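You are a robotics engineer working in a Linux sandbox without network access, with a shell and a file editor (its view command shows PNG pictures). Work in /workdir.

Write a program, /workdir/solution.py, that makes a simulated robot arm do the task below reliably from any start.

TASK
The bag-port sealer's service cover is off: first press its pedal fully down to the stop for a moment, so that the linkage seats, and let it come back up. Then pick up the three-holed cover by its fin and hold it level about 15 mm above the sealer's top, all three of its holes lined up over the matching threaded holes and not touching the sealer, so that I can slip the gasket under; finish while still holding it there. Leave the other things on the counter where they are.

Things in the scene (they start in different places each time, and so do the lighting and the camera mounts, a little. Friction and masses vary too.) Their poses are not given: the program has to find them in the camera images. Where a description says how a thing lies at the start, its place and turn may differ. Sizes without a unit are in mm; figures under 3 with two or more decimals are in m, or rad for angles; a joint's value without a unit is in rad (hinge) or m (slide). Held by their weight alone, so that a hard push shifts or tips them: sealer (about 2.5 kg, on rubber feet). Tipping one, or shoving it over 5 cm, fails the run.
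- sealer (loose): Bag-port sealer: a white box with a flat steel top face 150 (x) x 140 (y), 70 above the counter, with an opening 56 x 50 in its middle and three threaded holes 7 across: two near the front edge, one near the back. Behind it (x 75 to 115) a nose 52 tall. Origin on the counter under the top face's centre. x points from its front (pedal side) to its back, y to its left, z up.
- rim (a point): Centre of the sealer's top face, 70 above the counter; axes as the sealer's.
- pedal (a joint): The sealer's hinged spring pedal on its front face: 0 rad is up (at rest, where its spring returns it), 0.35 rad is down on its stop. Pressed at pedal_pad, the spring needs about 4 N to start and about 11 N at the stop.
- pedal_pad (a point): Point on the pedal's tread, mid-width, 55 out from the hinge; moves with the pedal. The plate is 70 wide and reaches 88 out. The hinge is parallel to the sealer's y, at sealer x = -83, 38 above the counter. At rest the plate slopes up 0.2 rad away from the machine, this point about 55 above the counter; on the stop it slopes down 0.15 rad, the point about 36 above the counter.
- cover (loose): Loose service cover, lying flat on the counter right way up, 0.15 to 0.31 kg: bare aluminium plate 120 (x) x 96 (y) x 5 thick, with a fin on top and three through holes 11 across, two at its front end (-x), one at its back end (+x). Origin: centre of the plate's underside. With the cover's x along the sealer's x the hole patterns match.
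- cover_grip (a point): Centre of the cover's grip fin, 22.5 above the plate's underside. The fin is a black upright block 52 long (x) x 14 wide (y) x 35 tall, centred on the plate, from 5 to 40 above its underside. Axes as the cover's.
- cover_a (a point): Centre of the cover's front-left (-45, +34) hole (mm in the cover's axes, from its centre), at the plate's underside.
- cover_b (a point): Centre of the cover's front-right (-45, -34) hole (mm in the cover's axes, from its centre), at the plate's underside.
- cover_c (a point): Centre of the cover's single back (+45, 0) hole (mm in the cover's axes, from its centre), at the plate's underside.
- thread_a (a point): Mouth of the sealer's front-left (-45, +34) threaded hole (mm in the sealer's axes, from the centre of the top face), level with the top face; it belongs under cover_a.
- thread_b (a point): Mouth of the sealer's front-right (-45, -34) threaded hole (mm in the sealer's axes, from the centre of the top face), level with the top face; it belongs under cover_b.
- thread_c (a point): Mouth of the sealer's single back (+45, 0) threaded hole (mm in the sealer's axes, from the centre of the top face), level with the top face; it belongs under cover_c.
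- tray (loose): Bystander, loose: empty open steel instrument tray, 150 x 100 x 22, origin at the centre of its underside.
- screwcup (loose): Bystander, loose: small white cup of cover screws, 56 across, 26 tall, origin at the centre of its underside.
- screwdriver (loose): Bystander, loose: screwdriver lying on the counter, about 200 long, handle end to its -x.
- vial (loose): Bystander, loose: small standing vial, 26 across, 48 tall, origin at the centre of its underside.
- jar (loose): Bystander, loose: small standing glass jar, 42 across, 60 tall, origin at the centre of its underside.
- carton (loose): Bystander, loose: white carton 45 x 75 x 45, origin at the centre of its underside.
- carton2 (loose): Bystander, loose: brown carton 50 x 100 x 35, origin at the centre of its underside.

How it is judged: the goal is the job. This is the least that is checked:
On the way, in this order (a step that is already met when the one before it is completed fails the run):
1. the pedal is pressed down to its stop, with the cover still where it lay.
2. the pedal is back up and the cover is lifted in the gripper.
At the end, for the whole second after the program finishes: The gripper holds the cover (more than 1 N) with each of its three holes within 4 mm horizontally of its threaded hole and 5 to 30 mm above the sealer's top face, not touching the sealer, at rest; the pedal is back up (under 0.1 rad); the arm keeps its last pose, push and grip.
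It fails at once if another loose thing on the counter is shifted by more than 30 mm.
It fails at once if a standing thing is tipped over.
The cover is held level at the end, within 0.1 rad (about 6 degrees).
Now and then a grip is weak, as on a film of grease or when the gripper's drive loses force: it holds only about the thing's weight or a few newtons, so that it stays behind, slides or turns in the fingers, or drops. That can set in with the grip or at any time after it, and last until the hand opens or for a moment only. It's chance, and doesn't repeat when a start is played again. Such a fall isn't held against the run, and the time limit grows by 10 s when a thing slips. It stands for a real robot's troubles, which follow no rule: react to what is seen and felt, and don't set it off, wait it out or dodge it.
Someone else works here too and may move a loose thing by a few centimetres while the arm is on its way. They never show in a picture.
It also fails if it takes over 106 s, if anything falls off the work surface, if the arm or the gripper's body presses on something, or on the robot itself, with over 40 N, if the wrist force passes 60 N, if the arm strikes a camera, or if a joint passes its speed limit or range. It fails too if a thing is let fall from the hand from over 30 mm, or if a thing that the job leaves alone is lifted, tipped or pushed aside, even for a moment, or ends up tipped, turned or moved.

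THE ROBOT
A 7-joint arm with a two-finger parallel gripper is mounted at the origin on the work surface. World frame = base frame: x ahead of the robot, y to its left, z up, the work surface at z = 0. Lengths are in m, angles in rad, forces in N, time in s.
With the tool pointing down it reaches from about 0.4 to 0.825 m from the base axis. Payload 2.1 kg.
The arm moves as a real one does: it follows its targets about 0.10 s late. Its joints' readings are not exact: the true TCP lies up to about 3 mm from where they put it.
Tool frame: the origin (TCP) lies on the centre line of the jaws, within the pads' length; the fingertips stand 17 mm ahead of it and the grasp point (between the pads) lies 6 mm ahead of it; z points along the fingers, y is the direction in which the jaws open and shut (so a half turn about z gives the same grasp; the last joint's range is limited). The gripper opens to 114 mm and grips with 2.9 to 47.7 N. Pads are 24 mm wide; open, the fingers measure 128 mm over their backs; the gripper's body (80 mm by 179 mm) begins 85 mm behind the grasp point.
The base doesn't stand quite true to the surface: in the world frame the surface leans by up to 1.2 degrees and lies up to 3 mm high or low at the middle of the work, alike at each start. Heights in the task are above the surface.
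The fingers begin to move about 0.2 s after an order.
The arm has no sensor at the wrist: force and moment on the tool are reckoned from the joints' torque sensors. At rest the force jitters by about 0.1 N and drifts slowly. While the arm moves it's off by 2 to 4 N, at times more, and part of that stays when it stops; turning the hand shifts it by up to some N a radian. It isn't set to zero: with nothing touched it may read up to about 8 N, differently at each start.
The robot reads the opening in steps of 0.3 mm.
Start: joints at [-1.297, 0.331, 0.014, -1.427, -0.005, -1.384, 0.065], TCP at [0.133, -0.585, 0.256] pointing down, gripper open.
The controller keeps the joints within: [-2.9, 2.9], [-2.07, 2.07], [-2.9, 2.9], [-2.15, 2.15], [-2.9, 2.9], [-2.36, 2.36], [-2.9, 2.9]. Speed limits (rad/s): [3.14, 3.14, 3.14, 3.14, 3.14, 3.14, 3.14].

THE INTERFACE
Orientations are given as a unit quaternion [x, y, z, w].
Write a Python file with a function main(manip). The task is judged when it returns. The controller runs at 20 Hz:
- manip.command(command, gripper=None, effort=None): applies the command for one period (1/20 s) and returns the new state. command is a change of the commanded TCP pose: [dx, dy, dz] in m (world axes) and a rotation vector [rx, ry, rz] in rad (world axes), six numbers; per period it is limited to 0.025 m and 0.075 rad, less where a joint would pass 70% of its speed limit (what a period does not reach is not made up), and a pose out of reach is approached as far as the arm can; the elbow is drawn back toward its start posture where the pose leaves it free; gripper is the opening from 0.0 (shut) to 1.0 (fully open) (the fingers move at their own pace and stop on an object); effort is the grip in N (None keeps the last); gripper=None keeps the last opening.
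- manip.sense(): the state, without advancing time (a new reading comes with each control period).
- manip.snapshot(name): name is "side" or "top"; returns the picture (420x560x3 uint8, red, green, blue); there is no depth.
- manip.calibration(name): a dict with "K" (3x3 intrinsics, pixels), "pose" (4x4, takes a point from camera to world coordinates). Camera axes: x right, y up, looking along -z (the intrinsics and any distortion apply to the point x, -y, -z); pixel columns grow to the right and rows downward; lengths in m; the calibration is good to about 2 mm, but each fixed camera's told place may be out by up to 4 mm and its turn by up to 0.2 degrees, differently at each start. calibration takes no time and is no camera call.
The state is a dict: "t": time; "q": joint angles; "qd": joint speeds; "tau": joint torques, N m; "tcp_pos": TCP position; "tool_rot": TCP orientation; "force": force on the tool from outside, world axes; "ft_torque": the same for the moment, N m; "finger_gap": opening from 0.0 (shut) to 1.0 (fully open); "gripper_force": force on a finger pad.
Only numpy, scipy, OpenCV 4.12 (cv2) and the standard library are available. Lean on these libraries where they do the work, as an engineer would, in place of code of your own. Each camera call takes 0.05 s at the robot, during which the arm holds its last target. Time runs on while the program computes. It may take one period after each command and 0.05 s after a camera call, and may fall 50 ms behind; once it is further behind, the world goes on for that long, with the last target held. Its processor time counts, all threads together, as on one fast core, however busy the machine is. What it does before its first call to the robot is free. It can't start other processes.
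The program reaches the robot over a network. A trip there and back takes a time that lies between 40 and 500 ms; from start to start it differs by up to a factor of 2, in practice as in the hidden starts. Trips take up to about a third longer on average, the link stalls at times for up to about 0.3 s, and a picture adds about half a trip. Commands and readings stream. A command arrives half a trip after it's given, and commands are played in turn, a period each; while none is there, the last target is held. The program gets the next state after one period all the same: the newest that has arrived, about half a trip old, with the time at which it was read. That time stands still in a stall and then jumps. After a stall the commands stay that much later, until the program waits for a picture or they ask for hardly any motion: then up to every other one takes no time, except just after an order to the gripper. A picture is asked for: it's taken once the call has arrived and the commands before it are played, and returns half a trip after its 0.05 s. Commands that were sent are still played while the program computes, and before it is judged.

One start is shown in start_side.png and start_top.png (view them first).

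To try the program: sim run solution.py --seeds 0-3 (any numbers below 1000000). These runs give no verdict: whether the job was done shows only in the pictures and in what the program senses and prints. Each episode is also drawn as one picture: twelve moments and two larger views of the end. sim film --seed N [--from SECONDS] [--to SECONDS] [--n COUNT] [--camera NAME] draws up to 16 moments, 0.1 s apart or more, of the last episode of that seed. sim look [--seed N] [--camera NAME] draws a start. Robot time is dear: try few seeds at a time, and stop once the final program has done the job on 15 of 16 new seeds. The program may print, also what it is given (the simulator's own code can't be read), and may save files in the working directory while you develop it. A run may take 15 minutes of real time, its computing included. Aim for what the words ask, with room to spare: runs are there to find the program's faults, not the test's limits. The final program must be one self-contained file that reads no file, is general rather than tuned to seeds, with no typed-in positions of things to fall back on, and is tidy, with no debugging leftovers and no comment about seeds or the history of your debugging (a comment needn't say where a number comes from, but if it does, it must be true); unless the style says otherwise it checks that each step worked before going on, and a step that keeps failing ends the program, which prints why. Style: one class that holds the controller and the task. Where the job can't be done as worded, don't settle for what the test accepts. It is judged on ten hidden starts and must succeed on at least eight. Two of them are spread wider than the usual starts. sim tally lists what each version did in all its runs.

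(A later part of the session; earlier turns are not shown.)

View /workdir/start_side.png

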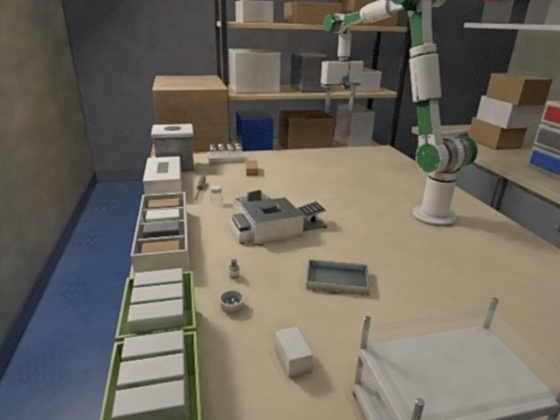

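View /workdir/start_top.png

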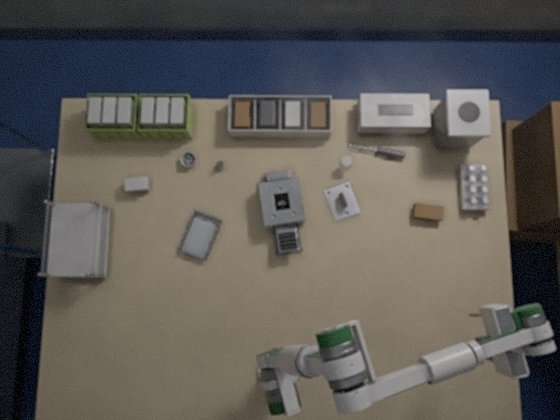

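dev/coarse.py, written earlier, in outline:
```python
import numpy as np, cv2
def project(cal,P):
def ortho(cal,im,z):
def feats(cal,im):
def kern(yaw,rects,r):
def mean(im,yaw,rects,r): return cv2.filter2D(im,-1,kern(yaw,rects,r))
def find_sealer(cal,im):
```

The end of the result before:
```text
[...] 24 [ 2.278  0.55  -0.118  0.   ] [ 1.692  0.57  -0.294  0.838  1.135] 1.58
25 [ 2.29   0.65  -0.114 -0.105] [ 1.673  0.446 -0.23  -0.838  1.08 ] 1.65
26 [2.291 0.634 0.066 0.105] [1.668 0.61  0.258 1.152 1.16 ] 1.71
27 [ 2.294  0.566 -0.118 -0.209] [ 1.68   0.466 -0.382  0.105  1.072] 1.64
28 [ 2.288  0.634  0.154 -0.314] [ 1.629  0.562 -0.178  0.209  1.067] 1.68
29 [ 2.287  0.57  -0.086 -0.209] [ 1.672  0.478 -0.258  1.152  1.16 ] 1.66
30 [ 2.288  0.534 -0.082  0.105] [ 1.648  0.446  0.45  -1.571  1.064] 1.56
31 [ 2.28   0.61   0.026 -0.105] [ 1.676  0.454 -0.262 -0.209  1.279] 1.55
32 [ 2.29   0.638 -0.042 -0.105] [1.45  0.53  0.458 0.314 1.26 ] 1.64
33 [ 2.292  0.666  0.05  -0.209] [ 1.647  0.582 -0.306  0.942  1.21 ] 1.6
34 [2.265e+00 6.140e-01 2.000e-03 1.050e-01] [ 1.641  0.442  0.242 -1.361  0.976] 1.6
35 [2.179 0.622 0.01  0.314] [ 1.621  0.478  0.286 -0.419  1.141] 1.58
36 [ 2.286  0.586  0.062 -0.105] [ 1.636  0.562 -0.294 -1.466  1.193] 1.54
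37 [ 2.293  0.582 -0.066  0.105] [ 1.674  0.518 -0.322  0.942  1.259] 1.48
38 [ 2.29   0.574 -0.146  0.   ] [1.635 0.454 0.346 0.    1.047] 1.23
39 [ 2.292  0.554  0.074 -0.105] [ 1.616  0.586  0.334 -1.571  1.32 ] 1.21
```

```bash
cd /workdir; cat dev/coarse.py | sed '/^if __name__/,$d' > dev/probe1.py; cat >> dev/probe1.py <<'E'
import pickle,time
from scipy.spatial.transform import Rotation as R
def down(yaw): return R.from_euler('z',yaw)*R.from_euler('x',np.pi)
def main(m):
    cal={n:m.calibration(n) for n in ('top','side')}
    log=[];pics=[];st=m.sense(); C=dict(p=st['tcp_pos'].copy(),r=R.from_quat(st['tool_rot']),tag='')
    def cmd(d,**k):
        s=m.command(d,**k); C['p']=C['p']+d[:3]; C['r']=R.from_rotvec(d[3:])*C['r']; log.append((C['tag'],C['p'].copy(),C['r'].as_quat(),s)); return s
    def wait(t,**k):
        for i in range(int(t*20)): s=cmd(np.zeros(6),**k)
        return s
    def move(p,r,v=.25,w=.9,**k):
        d=np.r_[np.array(p)-C['p'],(r*C['r'].inv()).as_rotvec()]
        n=int(max(np.linalg.norm(d[:3])/v,np.linalg.norm(d[3:])/w,.3)*1.5*20)
        u=np.linspace(0,1,n+1);u=np.diff(u*u*(3-2*u))
        for x in u: cmd(d*x,**k)
    def snap(tag,names=('top','side')):
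        wait(.3)
        for n in names: pics.append((tag,n,m.snapshot(n),m.sense()))
    snap('start')
    S=find_sealer(cal['top'],pics[0][2]);Cv=find_cover(cal['top'],pics[0][2],S);print(S,Cv)
    ex=np.array([np.cos(S[3]),np.sin(S[3]),0]);o=np.array([S[1],S[2],0]);Z=np.array([0,0,1.])
    pad=o-.14*ex
    C['tag']='go';move([.42,-.35,.22],down(-.6),gripper=0.,effort=20); move(pad+.12*Z,down(S[3]));move(pad+.085*Z,down(S[3]))
    snap('overpedal')
    C['tag']='press';f0=wait(.5)['force'][2]
    for i in range(300):
        s=cmd(np.array([0,0,-.0005 if s_f<8 else -.00015,0,0,0]) if (s_f:=log[-1][3]['force'][2]-f0)>-99 else 0)
        if s['force'][2]-f0>17: break
    wait(.6);snap('pressed',['side'])
    C['tag']='up';move(pad+.16*Z,down(S[3]),gripper=None)
    c=np.array([Cv[1],Cv[2],0]);cy=Cv[3]
    C['tag']='tocover';move(c+.16*Z,down(cy),gripper=.4);move(c+.042*Z,down(cy));snap('pregrasp')
    C['tag']='touch';f0=wait(.3)['force'][2]
    for i in range(200):
        s=cmd(np.array([0,0,-.00025,0,0,0]))
        if s['force'][2]-f0>5: break
    wait(.8)
    zt=s['tcp_pos'][2];print('touch',zt)
    move([c[0],c[1],zt+.004],down(cy));C['tag']='close';wait(1.5,gripper=0.,effort=40);snap('grasped')
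    C['tag']='lift';move(c+.15*Z,down(cy));snap('lifted')
    h=zt+.004+.085
    C['tag']='carry';move(o+.15*Z,down(S[3]));move(o+h*Z,down(S[3]));snap('final')
    for k,d in enumerate([(0,.15,.02),(-.15,.25,.02),(-.1,-.25,.02),(0,-.15,.02),(.1,0,.02)]):
        move(o+h*Z+d,down(S[3]));snap(f'off{k}')
    pickle.dump((cal,log,pics,S,Cv),open('/workdir/data/p1.pkl','wb'))
E
time sim run dev/probe1.py --seeds 0; ls pics
```

```text
seed 0: ran (62.33 s, 2.25 s of it while the program computed)
  peaks (forces smoothed over 0.04 s; joint_speed as a share of its limit): {'wrist_N': 26.82, 'joint_speed': 0.33}
  printed:
    (np.float32(2.294044), np.float64(0.5980000000000004), np.float64(0.06600000000000072), np.float64(-0.3141592653589793)) (np.float32(1.6834273), np.float64(0.5260000000000004), np.float64(-0.36999999999999966), np.float64(-0.9424777960769379), np.float32(1.2022623))
    touch 0.012826118582819263
seed 0 drawn, picture: /workdir/pics/film_3_0.png
1 run
film_3_0.png

real	0m59.317s
user	0m0.016s
sys	0m0.008s
```

View /workdir/pics/film_3_0.png

```bash
cd /workdir; cat > dev/v1.py <<'E'
import pickle,numpy as np,cv2,sys
sys.path.insert(0,'dev')
from coarse import project
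from scipy.spatial.transform import Rotation as R
np.set_printoptions(precision=4,suppress=True,linewidth=200)
cal,log,pics,S,Cv=pickle.load(open('data/p1.pkl','rb'))
last=None
for i,(tag,p,q,s) in enumerate(log):
    if (tag in('press','touch','close') and i%3==0) or i%12==0: print(tag,round(s['t'],2),p,(s['tcp_pos']-p)*1e3,s['force'].round(1),s['ft_torque'].round(2),round(s['finger_gap']*114,1),round(s['gripper_force'],1))
for n in('top','side'):
    t=[]
    for tag,nn,im,s in pics:
        if nn!=n or tag=='start':continue
        u=project(cal[n],s['tcp_pos']).astype(int)
        t.append(cv2.resize(cv2.getRectSubPix(im,(120,110),(int(u[0]),int(u[1]))),None,fx=4,fy=4,interpolation=cv2.INTER_CUBIC)); cv2.putText(t[-1],tag,(5,20),0,.7,(255,0,0),2)
    while len(t)%4:t.append(t[0]*0)
    cv2.imwrite(f'/tmp/{n}.png',np.vstack([np.hstack(t[i:i+4]) for i in range(0,len(t),4)])[...,::-1])
E
python3 dev/v1.py
```

View /tmp/top.png

View /tmp/side.png

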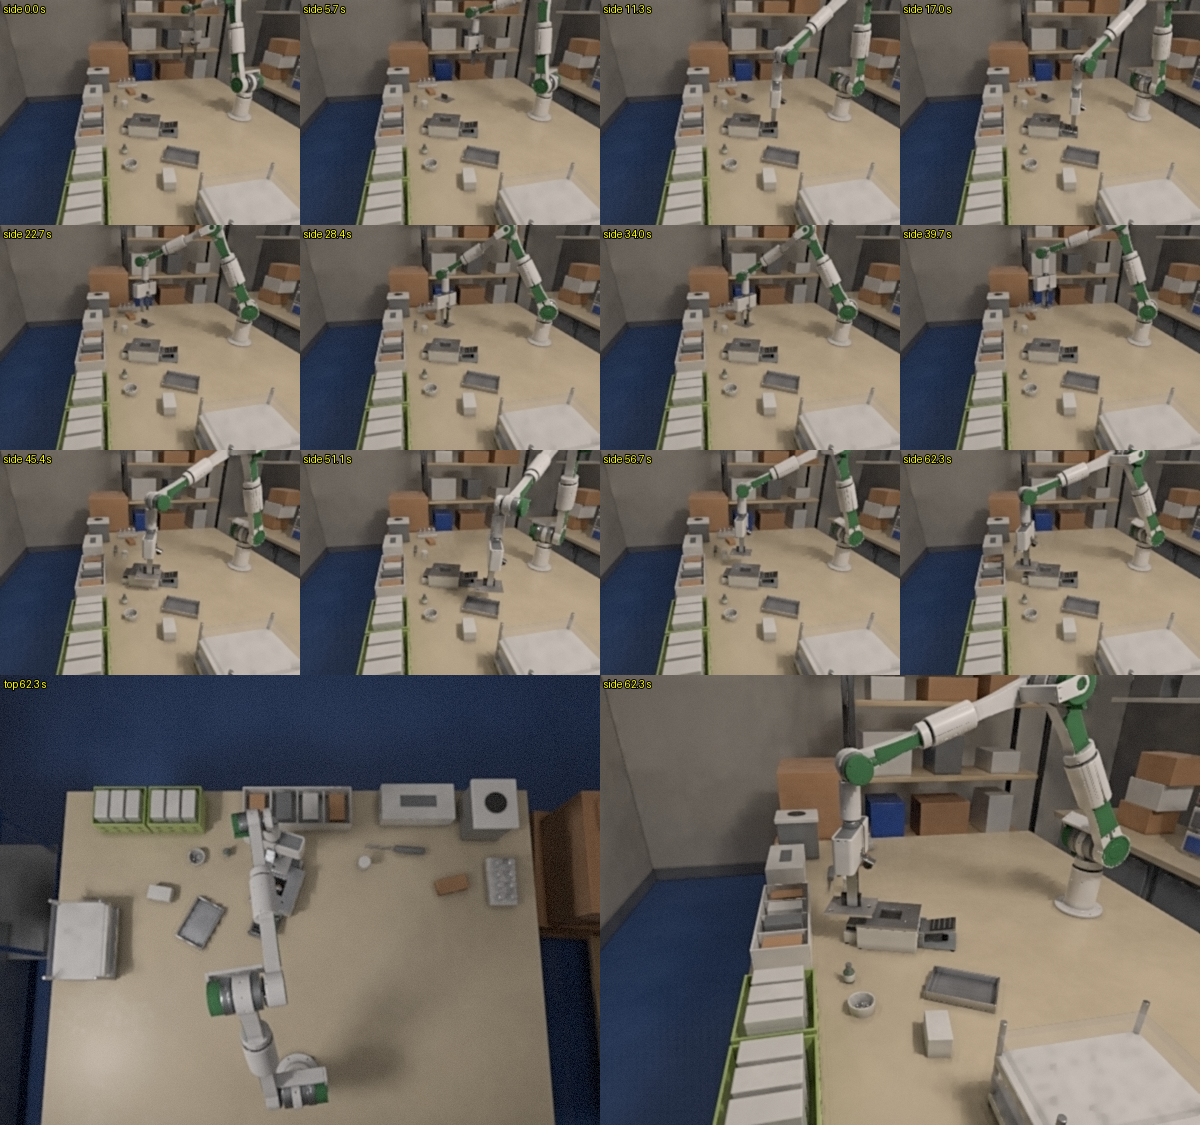

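```text
 0.0 [ 0.1359 -0.5825  0.2534] [0. 0. 0.] [ 2.   1.7 -2.8] [ 0.3  -0.21  0.09] 114.0 0.0
go 4.13 [ 0.1551 -0.5667  0.2511] [-19.0402 -15.7191   2.2635] [ 3.4  1.5 -3.5] [ 0.29 -0.37  0.09] 114.0 0.0
go 4.74 [ 0.249  -0.4899  0.2401] [-103.5678  -82.4069   13.6291] [-0.5  0.4 -4.5] [0.11 0.27 0.04] 92.8 0.0
go 5.36 [ 0.3602 -0.3989  0.227 ] [-122.8062  -99.5016   16.3028] [-2.2  1.2 -2.3] [0.19 0.48 0.08] 9.2 0.0
go 5.98 [ 0.4196 -0.3504  0.2201] [-64.0659 -50.9352   9.8028] [-5.1  3.1 -2.9] [0.46 1.02 0.26] 0.6 0.0
go 6.53 [ 0.4245 -0.3038  0.2099] [-10.9039 -49.3786  11.4603] [-5.9 -0.3 -4.1] [-0.17  1.16  0.16] 0.6 0.0
go 7.17 [ 0.4365 -0.1812  0.1833] [ -16.8935 -133.1322   29.9455] [-4.5  0.4 -2.4] [-0.02  0.87  0.16] 0.6 0.0
go 7.75 [ 0.4507 -0.0361  0.1516] [ -17.3577 -158.5888   36.8549] [-5.1 -1.3 -3.3] [-0.32  0.93  0.12] 0.6 0.0
go 8.38 [0.4617 0.0775 0.1269] [ -14.4236 -120.5931   29.8316] [-8.1 -1.8 -3.8] [-0.4   1.49  0.24] 0.6 0.0
go 8.96 [0.4649 0.1093 0.1109] [ -9.901  -38.8677  19.7128] [-8.2 -3.5 -3.3] [-0.7   1.5   0.21] 0.6 0.0
go 9.57 [0.4649 0.1093 0.085 ] [-1.7738 -2.3685 31.9702] [-8.6 -0.8 -1.5] [-0.19  1.55  0.33] 0.6 0.0
press 11.31 [0.4649 0.1093 0.085 ] [-3.2592 -2.6546  2.1508] [-7.2 -0.5 -2.9] [-0.18  1.3   0.27] 0.6 0.0
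press 11.39 [0.4649 0.1093 0.085 ] [-3.2579 -2.6534  2.1536] [-7.2 -0.5 -2.6] [-0.17  1.31  0.27] 0.6 0.0
press 11.61 [0.4649 0.1093 0.085 ] [-3.2561 -2.6551  2.1525] [-7.3 -0.4 -2.8] [-0.15  1.31  0.27] 0.6 0.0
press 11.75 [0.4649 0.1093 0.084 ] [-3.263  -2.6604  3.1512] [-7.1 -0.6 -2.8] [-0.17  1.3   0.27] 0.6 0.0
press 11.9 [0.4649 0.1093 0.0825] [-3.2063 -2.8213  4.655 ] [-6.6 -0.4 -3.2] [-0.17  1.22  0.25] 0.6 0.0
press 12.07 [0.4649 0.1093 0.081 ] [-3.2297 -2.7856  6.1507] [-6.6 -0.3 -3.3] [-0.18  1.22  0.25] 0.6 0.0
press 12.22 [0.4649 0.1093 0.0795] [-3.258  -2.7227  7.6499] [-6.7 -0.3 -3.4] [-0.18  1.22  0.25] 0.6 0.0
press 12.34 [0.4649 0.1093 0.078 ] [-3.4919 -2.7701  8.5215] [-7.1  0.4 -2.5] [0.   1.3  0.29] 0.6 0.0
press 12.52 [0.4649 0.1093 0.0765] [-3.4154 -2.7182  8.2603] [-6.  -0.  -2.8] [-0.09  1.11  0.24] 0.6 0.0
press 12.67 [0.4649 0.1093 0.075 ] [-3.357  -2.6987  8.2603] [-6.3 -0.  -2.9] [-0.08  1.12  0.24] 0.6 0.0
press 12.78 [0.4649 0.1093 0.0735] [-3.3271 -2.6938  8.6845] [-5.7  1.1 -2.5] [0.11 1.03 0.26] 0.6 0.0
press 12.97 [0.4649 0.1093 0.072 ] [-3.3004 -2.6899  8.1916] [-5.4 -1.2 -1.9] [-0.27  0.98  0.18] 0.6 0.0
press 13.07 [0.4649 0.1093 0.0705] [-3.2936 -2.6902  8.7775] [-5.1 -0.7 -1.5] [-0.17  0.93  0.19] 0.6 0.0
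press 13.26 [0.4649 0.1093 0.069 ] [-3.2742 -2.6856  8.3679] [-6.7 -1.5 -2.5] [-0.33  1.23  0.22] 0.6 0.0
press 13.38 [0.4649 0.1093 0.0675] [-3.2468 -2.6771  8.7476] [-7.8 -1.3 -1.3] [-0.27  1.41  0.27] 0.6 0.4
press 13.55 [0.4649 0.1093 0.066 ] [-3.4992 -2.5983  9.052 ] [-8.5  0.2  0.3] [-0.    1.53  0.31] 0.6 1.2
press 13.71 [0.4649 0.1093 0.0645] [-3.8421 -2.4611  8.9747] [-7.6 -1.3  0.3] [-0.25  1.42  0.22] 0.6 1.4
press 13.82 [0.4649 0.1093 0.063 ] [-3.9525 -2.3279  9.2509] [-8.6 -0.3  0.6] [-0.11  1.66  0.23] 0.6 1.5
press 14.02 [0.4649 0.1093 0.0615] [-3.6977 -2.2421  8.8403] [-11.3   1.    1.9] [0.16 2.18 0.33] 0.6 1.8
press 14.17 [0.4649 0.1093 0.06  ] [-3.6536 -2.2231  8.6225] [-11.7   1.1   3. ] [0.2  2.27 0.31] 0.6 2.0
press 14.28 [0.4649 0.1093 0.0585] [-3.8714 -2.1463  8.8292] [-12.5   1.    2.8] [0.21 2.44 0.32] 0.6 2.2
press 14.46 [0.4649 0.1093 0.057 ] [-3.9844 -2.0931  8.3389] [-12.3   0.    2.9] [0.05 2.45 0.26] 0.6 2.4
press 14.61 [0.4649 0.1093 0.0555] [-4.1999 -1.9843  8.3062] [-12.4  -0.2   3.1] [0.01 2.48 0.25] 0.6 2.6
press 14.77 [0.4649 0.1093 0.054 ] [-4.408  -1.8729  8.2185] [-12.5   1.2   2.8] [0.21 2.53 0.28] 0.6 2.9
press 14.91 [0.4649 0.1093 0.0525] [-4.578  -1.7766  8.3516] [-12.5   0.3   3.7] [0.06 2.49 0.23] 0.6 3.3
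press 15.07 [0.4649 0.1093 0.051 ] [-4.6473 -1.7234  8.4696] [-13.7   0.7   5.5] [0.12 2.66 0.26] 0.6 4.0
press 15.2 [0.4649 0.1093 0.0505] [-4.6621 -1.6937  7.7321] [-14.5   0.2   7.2] [0.1  2.76 0.27] 0.6 4.4
press 15.32 [0.4649 0.1093 0.0501] [-4.6835 -1.6647  7.0149] [-14.2   0.4   7.1] [0.09 2.73 0.24] 0.6 4.7
press 15.52 [0.4649 0.1093 0.0496] [-4.6922 -1.6235  5.6524] [-15.6  -0.1   7. ] [-0.    2.96  0.26] 0.6 5.1
press 15.64 [0.4649 0.1093 0.0492] [-4.675  -1.6054  4.9296] [-12.9   0.6   6.5] [0.07 2.55 0.19] 0.6 5.3
press 15.82 [0.4649 0.1093 0.0488] [-4.6606 -1.5995  4.559 ] [-13.4   1.3   6.7] [0.18 2.62 0.22] 0.6 5.4
press 15.9 [0.4649 0.1093 0.0483] [-4.6595 -1.5996  4.773 ] [-13.6   1.8   7. ] [0.28 2.65 0.25] 0.6 5.5
press 16.1 [0.4649 0.1093 0.0479] [-4.6759 -1.5989  4.8621] [-13.7   2.6  10. ] [0.4  2.69 0.27] 0.6 6.9
press 16.27 [0.4649 0.1093 0.0474] [-4.6972 -1.6001  5.1657] [-14.4   2.5  12.9] [0.43 2.75 0.27] 0.6 8.2
press 16.4 [0.4649 0.1093 0.0471] [-4.7104 -1.6033  5.3573] [-15.3   2.5  14.8] [0.39 2.89 0.28] 0.6 9.3
press 16.56 [0.4649 0.1093 0.0471] [-4.7219 -1.602   5.2313] [-15.    2.8  17.2] [0.44 2.85 0.26] 0.6 10.5
press 16.66 [0.4649 0.1093 0.0471] [-4.7277 -1.6046  5.1557] [-15.5   3.1  18.6] [0.47 2.95 0.28] 0.6 11.3
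press 16.86 [0.4649 0.1093 0.0471] [-4.7149 -1.5979  5.0485] [-16.2   3.   20.7] [0.45 3.1  0.28] 0.6 12.5
press 16.98 [0.4649 0.1093 0.0471] [-4.7071 -1.5955  4.9978] [-16.5   2.5  21.7] [0.36 3.15 0.25] 0.6 13.0
press 17.16 [0.4649 0.1093 0.0471] [-4.7088 -1.5947  4.9963] [-16.6   2.6  21.8] [0.37 3.15 0.25] 0.6 13.0
up 18.62 [0.4649 0.1093 0.1447] [ -4.7074  -1.5985 -92.6424] [-16.6   2.3  21.5] [0.33 3.18 0.24] 0.6 13.0
tocover 19.23 [0.4689 0.0772 0.16  ] [ -4.985   28.3963 -21.9497] [-7.6 -0.  -4.3] [-0.22  1.42  0.29] 0.6 0.0
tocover 19.82 [ 0.4836 -0.038   0.16  ] [-18.3554 116.4951   1.6915] [-7.2  0.3 -5. ] [-0.12  1.34  0.27] 36.5 0.0
tocover 20.4 [ 0.5026 -0.1867  0.16  ] [-23.656  158.2462   2.7421] [-5.5  2.  -2.5] [0.26 1.01 0.25] 45.7 0.0
tocover 21.02 [ 0.519  -0.3152  0.16  ] [-20.6837 132.8398   2.726 ] [-4.8  3.2 -3.6] [0.45 0.93 0.25] 45.7 0.0
tocover 21.62 [ 0.526 -0.37   0.16 ] [-12.6622  54.9858   2.9602] [-2.8  2.3 -4.6] [0.33 0.69 0.16] 45.7 0.0
tocover 22.15 [ 0.526  -0.37    0.0485] [ -3.787   -0.6627 113.6196] [-2.1  3.4 -4.2] [0.54 0.52 0.19] 45.7 0.0
touch 24.58 [ 0.526 -0.37   0.042] [-3.3018 -2.7116  2.1611] [-2.4  1.1 -4.7] [0.14 0.63 0.1 ] 45.7 0.0
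touch 24.74 [ 0.526 -0.37   0.042] [-3.3016 -2.7138  2.1624] [-2.7  1.1 -4.6] [0.14 0.67 0.1 ] 45.7 0.0
touch 24.83 [ 0.526  -0.37    0.0418] [-3.3025 -2.71    2.413 ] [-2.8  1.3 -4.6] [0.15 0.68 0.1 ] 45.7 0.0
touch 25.03 [ 0.526 -0.37   0.041] [-3.3048 -2.712   3.1628] [-2.7  1.3 -4.6] [0.14 0.67 0.09] 45.7 0.0
touch 25.18 [ 0.526  -0.37    0.0403] [-3.2314 -2.5714  3.8964] [-2.6  1.4 -5. ] [0.19 0.67 0.12] 45.7 0.0
touch 25.32 [ 0.526  -0.37    0.0395] [-3.2664 -2.6336  4.6587] [-2.7  1.6 -4.9] [0.22 0.69 0.11] 45.7 0.0
touch 25.46 [ 0.526  -0.37    0.0388] [-3.2801 -2.6951  5.1226] [-2.6  1.7 -4.8] [0.22 0.61 0.11] 45.7 0.0
touch 25.62 [ 0.526 -0.37   0.038] [-3.3145 -2.6914  5.069 ] [-2.5  1.4 -3.2] [0.22 0.56 0.1 ] 45.7 0.0
touch 25.78 [ 0.526  -0.37    0.0373] [-3.3066 -2.6964  5.0362] [-2.6  1.7 -1.6] [0.26 0.53 0.12] 45.7 0.0
touch 25.91 [ 0.526  -0.37    0.0365] [-3.3014 -2.7005  5.1652] [-2.7  1.8 -2. ] [0.29 0.54 0.12] 45.7 0.0
touch 26.05 [ 0.526  -0.37    0.0358] [-3.2955 -2.6989  5.2113] [-2.3  1.9 -0.5] [0.33 0.43 0.13] 45.7 0.0
touch 26.24 [ 0.526 -0.37   0.035] [-3.2925 -2.6983  5.0054] [-2.7  1.2 -1.6] [0.19 0.53 0.1 ] 45.7 0.0
touch 26.38 [ 0.526  -0.37    0.0343] [-3.2933 -2.701   5.0476] [-3.3  0.8 -2.5] [0.12 0.64 0.09] 45.7 0.0
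touch 26.52 [ 0.526  -0.37    0.0335] [-3.2893 -2.6992  5.0908] [-3.3  1.  -2. ] [0.12 0.65 0.08] 45.7 0.0
touch 26.65 [ 0.526  -0.37    0.0328] [-3.3321 -2.6835  5.3542] [-3.5  0.4 -2.6] [0.05 0.74 0.08] 45.7 0.0
touch 26.8 [ 0.526 -0.37   0.032] [-3.2998 -2.6857  5.43  ] [-2.8  0.1 -2.5] [0.01 0.59 0.06] 45.7 0.0
touch 26.92 [ 0.526  -0.37    0.0313] [-3.2785 -2.702   5.6529] [-3.2 -0.1 -2.8] [-0.05  0.68  0.04] 45.7 0.0
touch 27.13 [ 0.526  -0.37    0.0305] [-3.2356 -2.7314  5.4717] [-2.4  0.7 -3.2] [0.08 0.56 0.07] 45.7 0.0
touch 27.28 [ 0.526  -0.37    0.0298] [-3.1987 -2.7531  5.6137] [-1.5  1.7 -3.4] [0.25 0.39 0.1 ] 45.7 0.0
touch 27.36 [ 0.526 -0.37   0.029] [-3.224  -2.7548  6.1585] [-1.7  1.3 -3.7] [0.17 0.44 0.08] 45.7 0.0
touch 27.58 [ 0.526  -0.37    0.0283] [-3.1304 -2.7749  6.375 ] [-2.   2.  -2.7] [0.31 0.47 0.12] 45.7 0.0
touch 27.72 [ 0.526  -0.37    0.0275] [-3.0982 -2.8034  6.6321] [-2.2  2.1 -3.3] [0.32 0.51 0.13] 45.7 0.0
touch 27.86 [ 0.526  -0.37    0.0268] [-3.0509 -2.8395  6.8829] [-3.  2. -3.] [0.33 0.65 0.14] 45.7 0.0
touch 28.01 [ 0.526 -0.37   0.026] [-2.9905 -2.8781  7.1249] [-3.8  2.  -2.7] [0.35 0.77 0.16] 45.7 0.0
touch 28.18 [ 0.526  -0.37    0.0253] [-3.0963 -2.8156  6.5692] [-3.1  2.1 -3.2] [0.33 0.67 0.14] 45.7 0.0
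touch 28.33 [ 0.526  -0.37    0.0245] [-3.2135 -2.7397  6.094 ] [-2.4  2.  -2.2] [0.3  0.52 0.13] 45.7 0.0
touch 28.42 [ 0.526  -0.37    0.0238] [-3.2508 -2.721   6.2712] [-2.2  2.3 -2.2] [0.35 0.46 0.14] 45.7 0.0
touch 28.42 [ 0.526 -0.37   0.023] [-3.2508 -2.721   7.0212] [-2.2  2.3 -2.2] [0.35 0.46 0.14] 45.7 0.0
touch 28.77 [ 0.526  -0.37    0.0223] [-3.2904 -2.6995  5.7976] [-1.   3.5 -2.4] [0.56 0.26 0.17] 45.7 0.0
touch 28.93 [ 0.526  -0.37    0.0215] [-3.3045 -2.6887  5.774 ] [-1.6  2.8 -2.2] [0.45 0.37 0.15] 45.7 0.0
touch 29.03 [ 0.526  -0.37    0.0208] [-3.2779 -2.71    6.2022] [-1.9  2.7 -2.1] [0.45 0.43 0.15] 45.7 0.0
touch 29.24 [ 0.526 -0.37   0.02 ] [-3.2902 -2.6946  5.9247] [-1.9  1.8 -2.5] [0.28 0.43 0.1 ] 45.7 0.0
touch 29.35 [ 0.526  -0.37    0.0193] [-3.293  -2.6968  6.1309] [-1.9  2.  -1.9] [0.32 0.43 0.13] 45.7 0.0
touch 29.52 [ 0.526  -0.37    0.0185] [-3.2915 -2.6971  6.0062] [-2.2  2.  -3. ] [0.3  0.5  0.12] 45.7 0.0
touch 29.67 [ 0.526  -0.37    0.0178] [-3.2928 -2.6972  6.0495] [-1.9  2.  -3.7] [0.3  0.49 0.12] 45.7 0.0
touch 29.79 [ 0.526 -0.37   0.017] [-3.2919 -2.695   6.174 ] [-2.1  3.2 -3.2] [0.51 0.49 0.18] 45.7 0.0
touch 29.94 [ 0.526  -0.37    0.0163] [-3.2909 -2.6972  6.1744] [-2.4  3.  -3. ] [0.46 0.55 0.17] 45.7 0.0
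touch 30.12 [ 0.526  -0.37    0.0155] [-3.2929 -2.6978  6.0083] [-2.1  2.8 -2.3] [0.42 0.46 0.14] 45.7 0.0
touch 30.15 [ 0.526  -0.37    0.0147] [-3.2928 -2.6971  6.6325] [-1.8  2.7 -2. ] [0.47 0.39 0.15] 45.7 0.0
touch 30.44 [ 0.526 -0.37   0.014] [-3.2924 -2.6958  5.9247] [-0.7  2.5 -2.3] [0.4  0.24 0.13] 45.7 0.0
touch 30.57 [ 0.526  -0.37    0.0132] [-3.2925 -2.6963  6.0084] [-1.   1.9 -2.3] [0.32 0.26 0.11] 45.7 0.0
touch 30.7 [ 0.526  -0.37    0.0125] [-3.2915 -2.6953  6.1342] [-0.8  2.6 -1.6] [0.41 0.2  0.12] 45.7 0.0
touch 30.84 [ 0.526  -0.37    0.0117] [-3.292  -2.695   6.1745] [-1.   2.7 -0.8] [0.45 0.2  0.13] 45.7 0.0
touch 31.02 [ 0.526 -0.37   0.011] [-3.2933 -2.6969  6.0492] [-1.4  1.8 -1. ] [0.29 0.29 0.1 ] 45.7 0.0
touch 31.18 [ 0.526  -0.37    0.0102] [-3.2942 -2.6948  5.9645] [-1.2  2.  -1.2] [0.33 0.25 0.11] 45.7 0.0
touch 31.33 [ 0.526  -0.37    0.0095] [-3.2931 -2.6954  5.9661] [-0.8  1.7 -1.7] [0.25 0.21 0.09] 45.7 0.0
touch 31.45 [ 0.526  -0.37    0.0087] [-3.2922 -2.695   6.1332] [-1.   1.8 -2. ] [0.28 0.28 0.1 ] 45.7 0.0
touch 31.6 [ 0.526 -0.37   0.008] [-3.2913 -2.6948  6.1328] [-1.8  1.8 -1.9] [0.31 0.4  0.11] 45.7 0.0
touch 31.78 [ 0.526  -0.37    0.0072] [-3.2911 -2.6943  5.9671] [-1.7  2.  -1.6] [0.32 0.36 0.12] 45.7 0.0
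touch 31.82 [ 0.526  -0.37    0.0065] [-3.2928 -2.6941  6.5497] [-1.8  1.8 -1.1] [0.31 0.38 0.12] 45.7 0.1
touch 32.08 [ 0.526 -0.37   0.006] [-3.2137 -2.7607  6.7843] [-2.2  3.   3.9] [0.66 0.41 0.15] 45.7 2.7
touch 32.21 [ 0.526 -0.37   0.006] [-3.2074 -2.7706  6.7134] [-3.1  3.5  6.4] [0.83 0.56 0.18] 45.7 3.9
touch 32.38 [ 0.526 -0.37   0.006] [-3.1971 -2.7816  6.6474] [-3.9  4.3  9.1] [1.05 0.66 0.2 ] 45.7 5.1
touch 32.53 [ 0.526 -0.37   0.006] [-2.7695 -3.1644  6.5879] [-4.2  4.1  8.9] [1.03 0.78 0.2 ] 45.7 6.0
touch 32.66 [ 0.526 -0.37   0.006] [-2.7604 -3.1772  6.5453] [-4.7  4.2 11. ] [1.08 0.85 0.19] 45.7 7.0
touch 32.78 [ 0.526 -0.37   0.006] [-2.7543 -3.1865  6.5146] [-5.6  4.7 13. ] [1.25 0.95 0.22] 45.7 7.7
touch 32.96 [ 0.526  -0.37    0.0088] [-2.1807 -3.6958  3.7011] [-6.5  4.8 12. ] [1.21 1.1  0.25] 45.7 7.3
touch 33.14 [ 0.526 -0.37   0.014] [-2.1764 -3.6999 -1.5169] [-6.7  5.1 12.7] [1.26 1.11 0.25] 45.7 7.5
touch 33.27 [ 0.526  -0.37    0.0168] [-2.1745 -3.7018 -4.3258] [-6.6  5.1 12.8] [1.26 1.12 0.26] 45.7 7.5
close 33.43 [ 0.526  -0.37    0.0168] [-2.1737 -3.7042 -4.3306] [-6.6  5.1 13.3] [1.29 1.11 0.25] 45.7 7.6
close 33.58 [ 0.526  -0.37    0.0168] [-2.203  -3.6774 -4.3001] [-5.6  4.2 11.4] [1.04 0.9  0.22] 45.7 7.0
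close 33.73 [ 0.526  -0.37    0.0168] [-2.3738 -3.4754 -3.9574] [-3.2  3.  -0.1] [0.53 0.61 0.18] 45.7 1.3
close 33.88 [ 0.526  -0.37    0.0168] [-5.2637 -1.3837 -2.2033] [-2.2  0.8 -2.3] [0.12 0.47 0.07] 45.7 0.0
close 34.02 [ 0.526  -0.37    0.0168] [-4.7158 -1.8552 -0.6589] [-2.8  1.  -4. ] [0.15 0.64 0.1 ] 45.7 0.0
close 34.18 [ 0.526  -0.37    0.0168] [-4.2614 -2.0213  0.5999] [-2.5  2.4 -4. ] [0.35 0.6  0.14] 29.9 0.0
close 34.33 [ 0.526  -0.37    0.0168] [-2.9904 -2.1674  1.4695] [-1.5  3.2 -7.1] [0.45 0.45 0.09] 13.8 39.6
close 34.48 [ 0.526  -0.37    0.0168] [-2.9656 -2.6431  1.4534] [-0.8  1.1 -6.1] [0.16 0.3  0.07] 13.8 39.6
close 34.63 [ 0.526  -0.37    0.0168] [-3.1836 -2.4479  1.5235] [-1.1  1.8 -5.8] [0.26 0.28 0.1 ] 13.8 39.6
close 34.78 [ 0.526  -0.37    0.0168] [-3.3762 -2.4865  1.5899] [-0.8  1.9 -5.5] [0.29 0.26 0.1 ] 13.8 39.6
close 34.94 [ 0.526  -0.37    0.0168] [-3.7532 -2.462   1.7212] [-0.5  1.8 -6.8] [0.28 0.26 0.08] 13.8 39.6
close 35.08 [ 0.526  -0.37    0.0168] [-4.2929 -2.1858  1.8554] [-0.6  1.8 -7.1] [0.3  0.29 0.09] 13.8 39.6
lift 37.12 [ 0.526  -0.37    0.1031] [ -3.3157  -2.6905 -84.1282] [-2.9  2.6 -5.9] [0.42 0.64 0.16] 13.8 40.0
lift 37.73 [ 0.526 -0.37   0.15 ] [ -2.1391  -4.0757 -46.2534] [-2.2  1.  -5. ] [0.16 0.57 0.09] 13.8 40.0
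carry 39.88 [ 0.5354 -0.3131  0.15  ] [-12.6296 -59.6398   2.1875] [-0.8  3.3 -6.1] [0.54 0.27 0.16] 13.8 40.0
carry 40.53 [ 0.5569 -0.1828  0.15  ] [ -25.2469 -134.1025    2.0773] [-1.3  1.1 -6.3] [0.17 0.42 0.09] 13.8 40.0
carry 41.15 [ 0.5805 -0.0398  0.15  ] [ -26.6087 -144.0618    2.4018] [-4.6 -0.5 -7.5] [-0.22  0.94  0.1 ] 13.8 40.0
carry 41.7 [0.5962 0.0551 0.15  ] [ -20.5015 -106.8781    2.4763] [-5.8 -0.1 -5.6] [-0.05  1.13  0.2 ] 13.8 40.0
carry 42.27 [0.598  0.066  0.1079] [ -5.9999 -21.1307  44.3153] [-7.8 -2.7 -6.6] [-0.58  1.47  0.22] 13.8 40.0
carry 44.52 [0.598  0.0849 0.1044] [ -3.2771 -21.6129  -0.3678] [-7.5 -0.8 -7.1] [-0.28  1.43  0.27] 13.8 40.0
carry 45.14 [0.598  0.2109 0.1211] [  -4.8536 -128.0887  -13.607 ] [-7.8 -0.7 -6.5] [-0.14  1.35  0.22] 13.8 40.0
carry 47.34 [0.5837 0.2255 0.1218] [ 10.9518 -12.1775   2.1542] [-7.3 -0.4 -7. ] [-0.18  1.37  0.28] 13.8 40.0
carry 47.97 [0.4695 0.3017 0.1218] [111.7272 -82.7165   1.0574] [-5.2 -1.4 -7.1] [-0.36  1.1   0.21] 13.8 40.0
carry 50.16 [0.448  0.3156 0.1218] [-3.3616 -2.2913  2.1144] [-6.2 -0.9 -5.9] [-0.25  1.16  0.22] 13.8 40.0
carry 50.73 [0.454  0.2558 0.1218] [-9.4201 57.4913  2.1353] [-6.3 -0.8 -6.1] [-0.25  1.15  0.21] 13.8 40.0
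carry 51.38 [0.4668 0.1279 0.1218] [-17.1495 136.4837   2.1797] [-6.4 -0.3 -6.9] [-0.16  1.22  0.25] 13.8 40.0
carry 51.99 [ 0.4816 -0.0199  0.1218] [-18.9038 158.4542   2.5349] [-7.7  1.  -5.3] [0.14 1.42 0.34] 13.8 40.0
carry 52.6 [ 0.4936 -0.1397  0.1218] [-20.9291 127.9994   2.4055] [-7.1  0.9 -7.8] [-0.    1.35  0.29] 13.8 40.0
carry 53.2 [ 0.498  -0.184   0.1218] [-11.9668  49.3642   2.5639] [-6.8 -0.5 -6.2] [-0.17  1.27  0.26] 13.8 40.0
carry 55.37 [ 0.5387 -0.1433  0.1218] [-43.9905 -43.4488   2.1742] [-7.7  1.6 -6.1] [0.17 1.43 0.35] 13.8 40.0
carry 55.98 [ 0.598  -0.084   0.1218] [-67.9024 -66.6984   2.7483] [-8.8 -0.7 -5.4] [-0.16  1.52  0.31] 13.8 40.0
carry 58.23 [ 0.6374 -0.025   0.1218] [-42.6717 -61.8019   2.121 ] [-8.1 -0.2 -4.8] [-0.09  1.44  0.31] 13.8 40.0
carry 58.83 [0.698  0.066  0.1218] [-65.044  -97.1397   2.0611] [-8.4 -1.4 -7.5] [-0.35  1.59  0.33] 13.8 40.0
```

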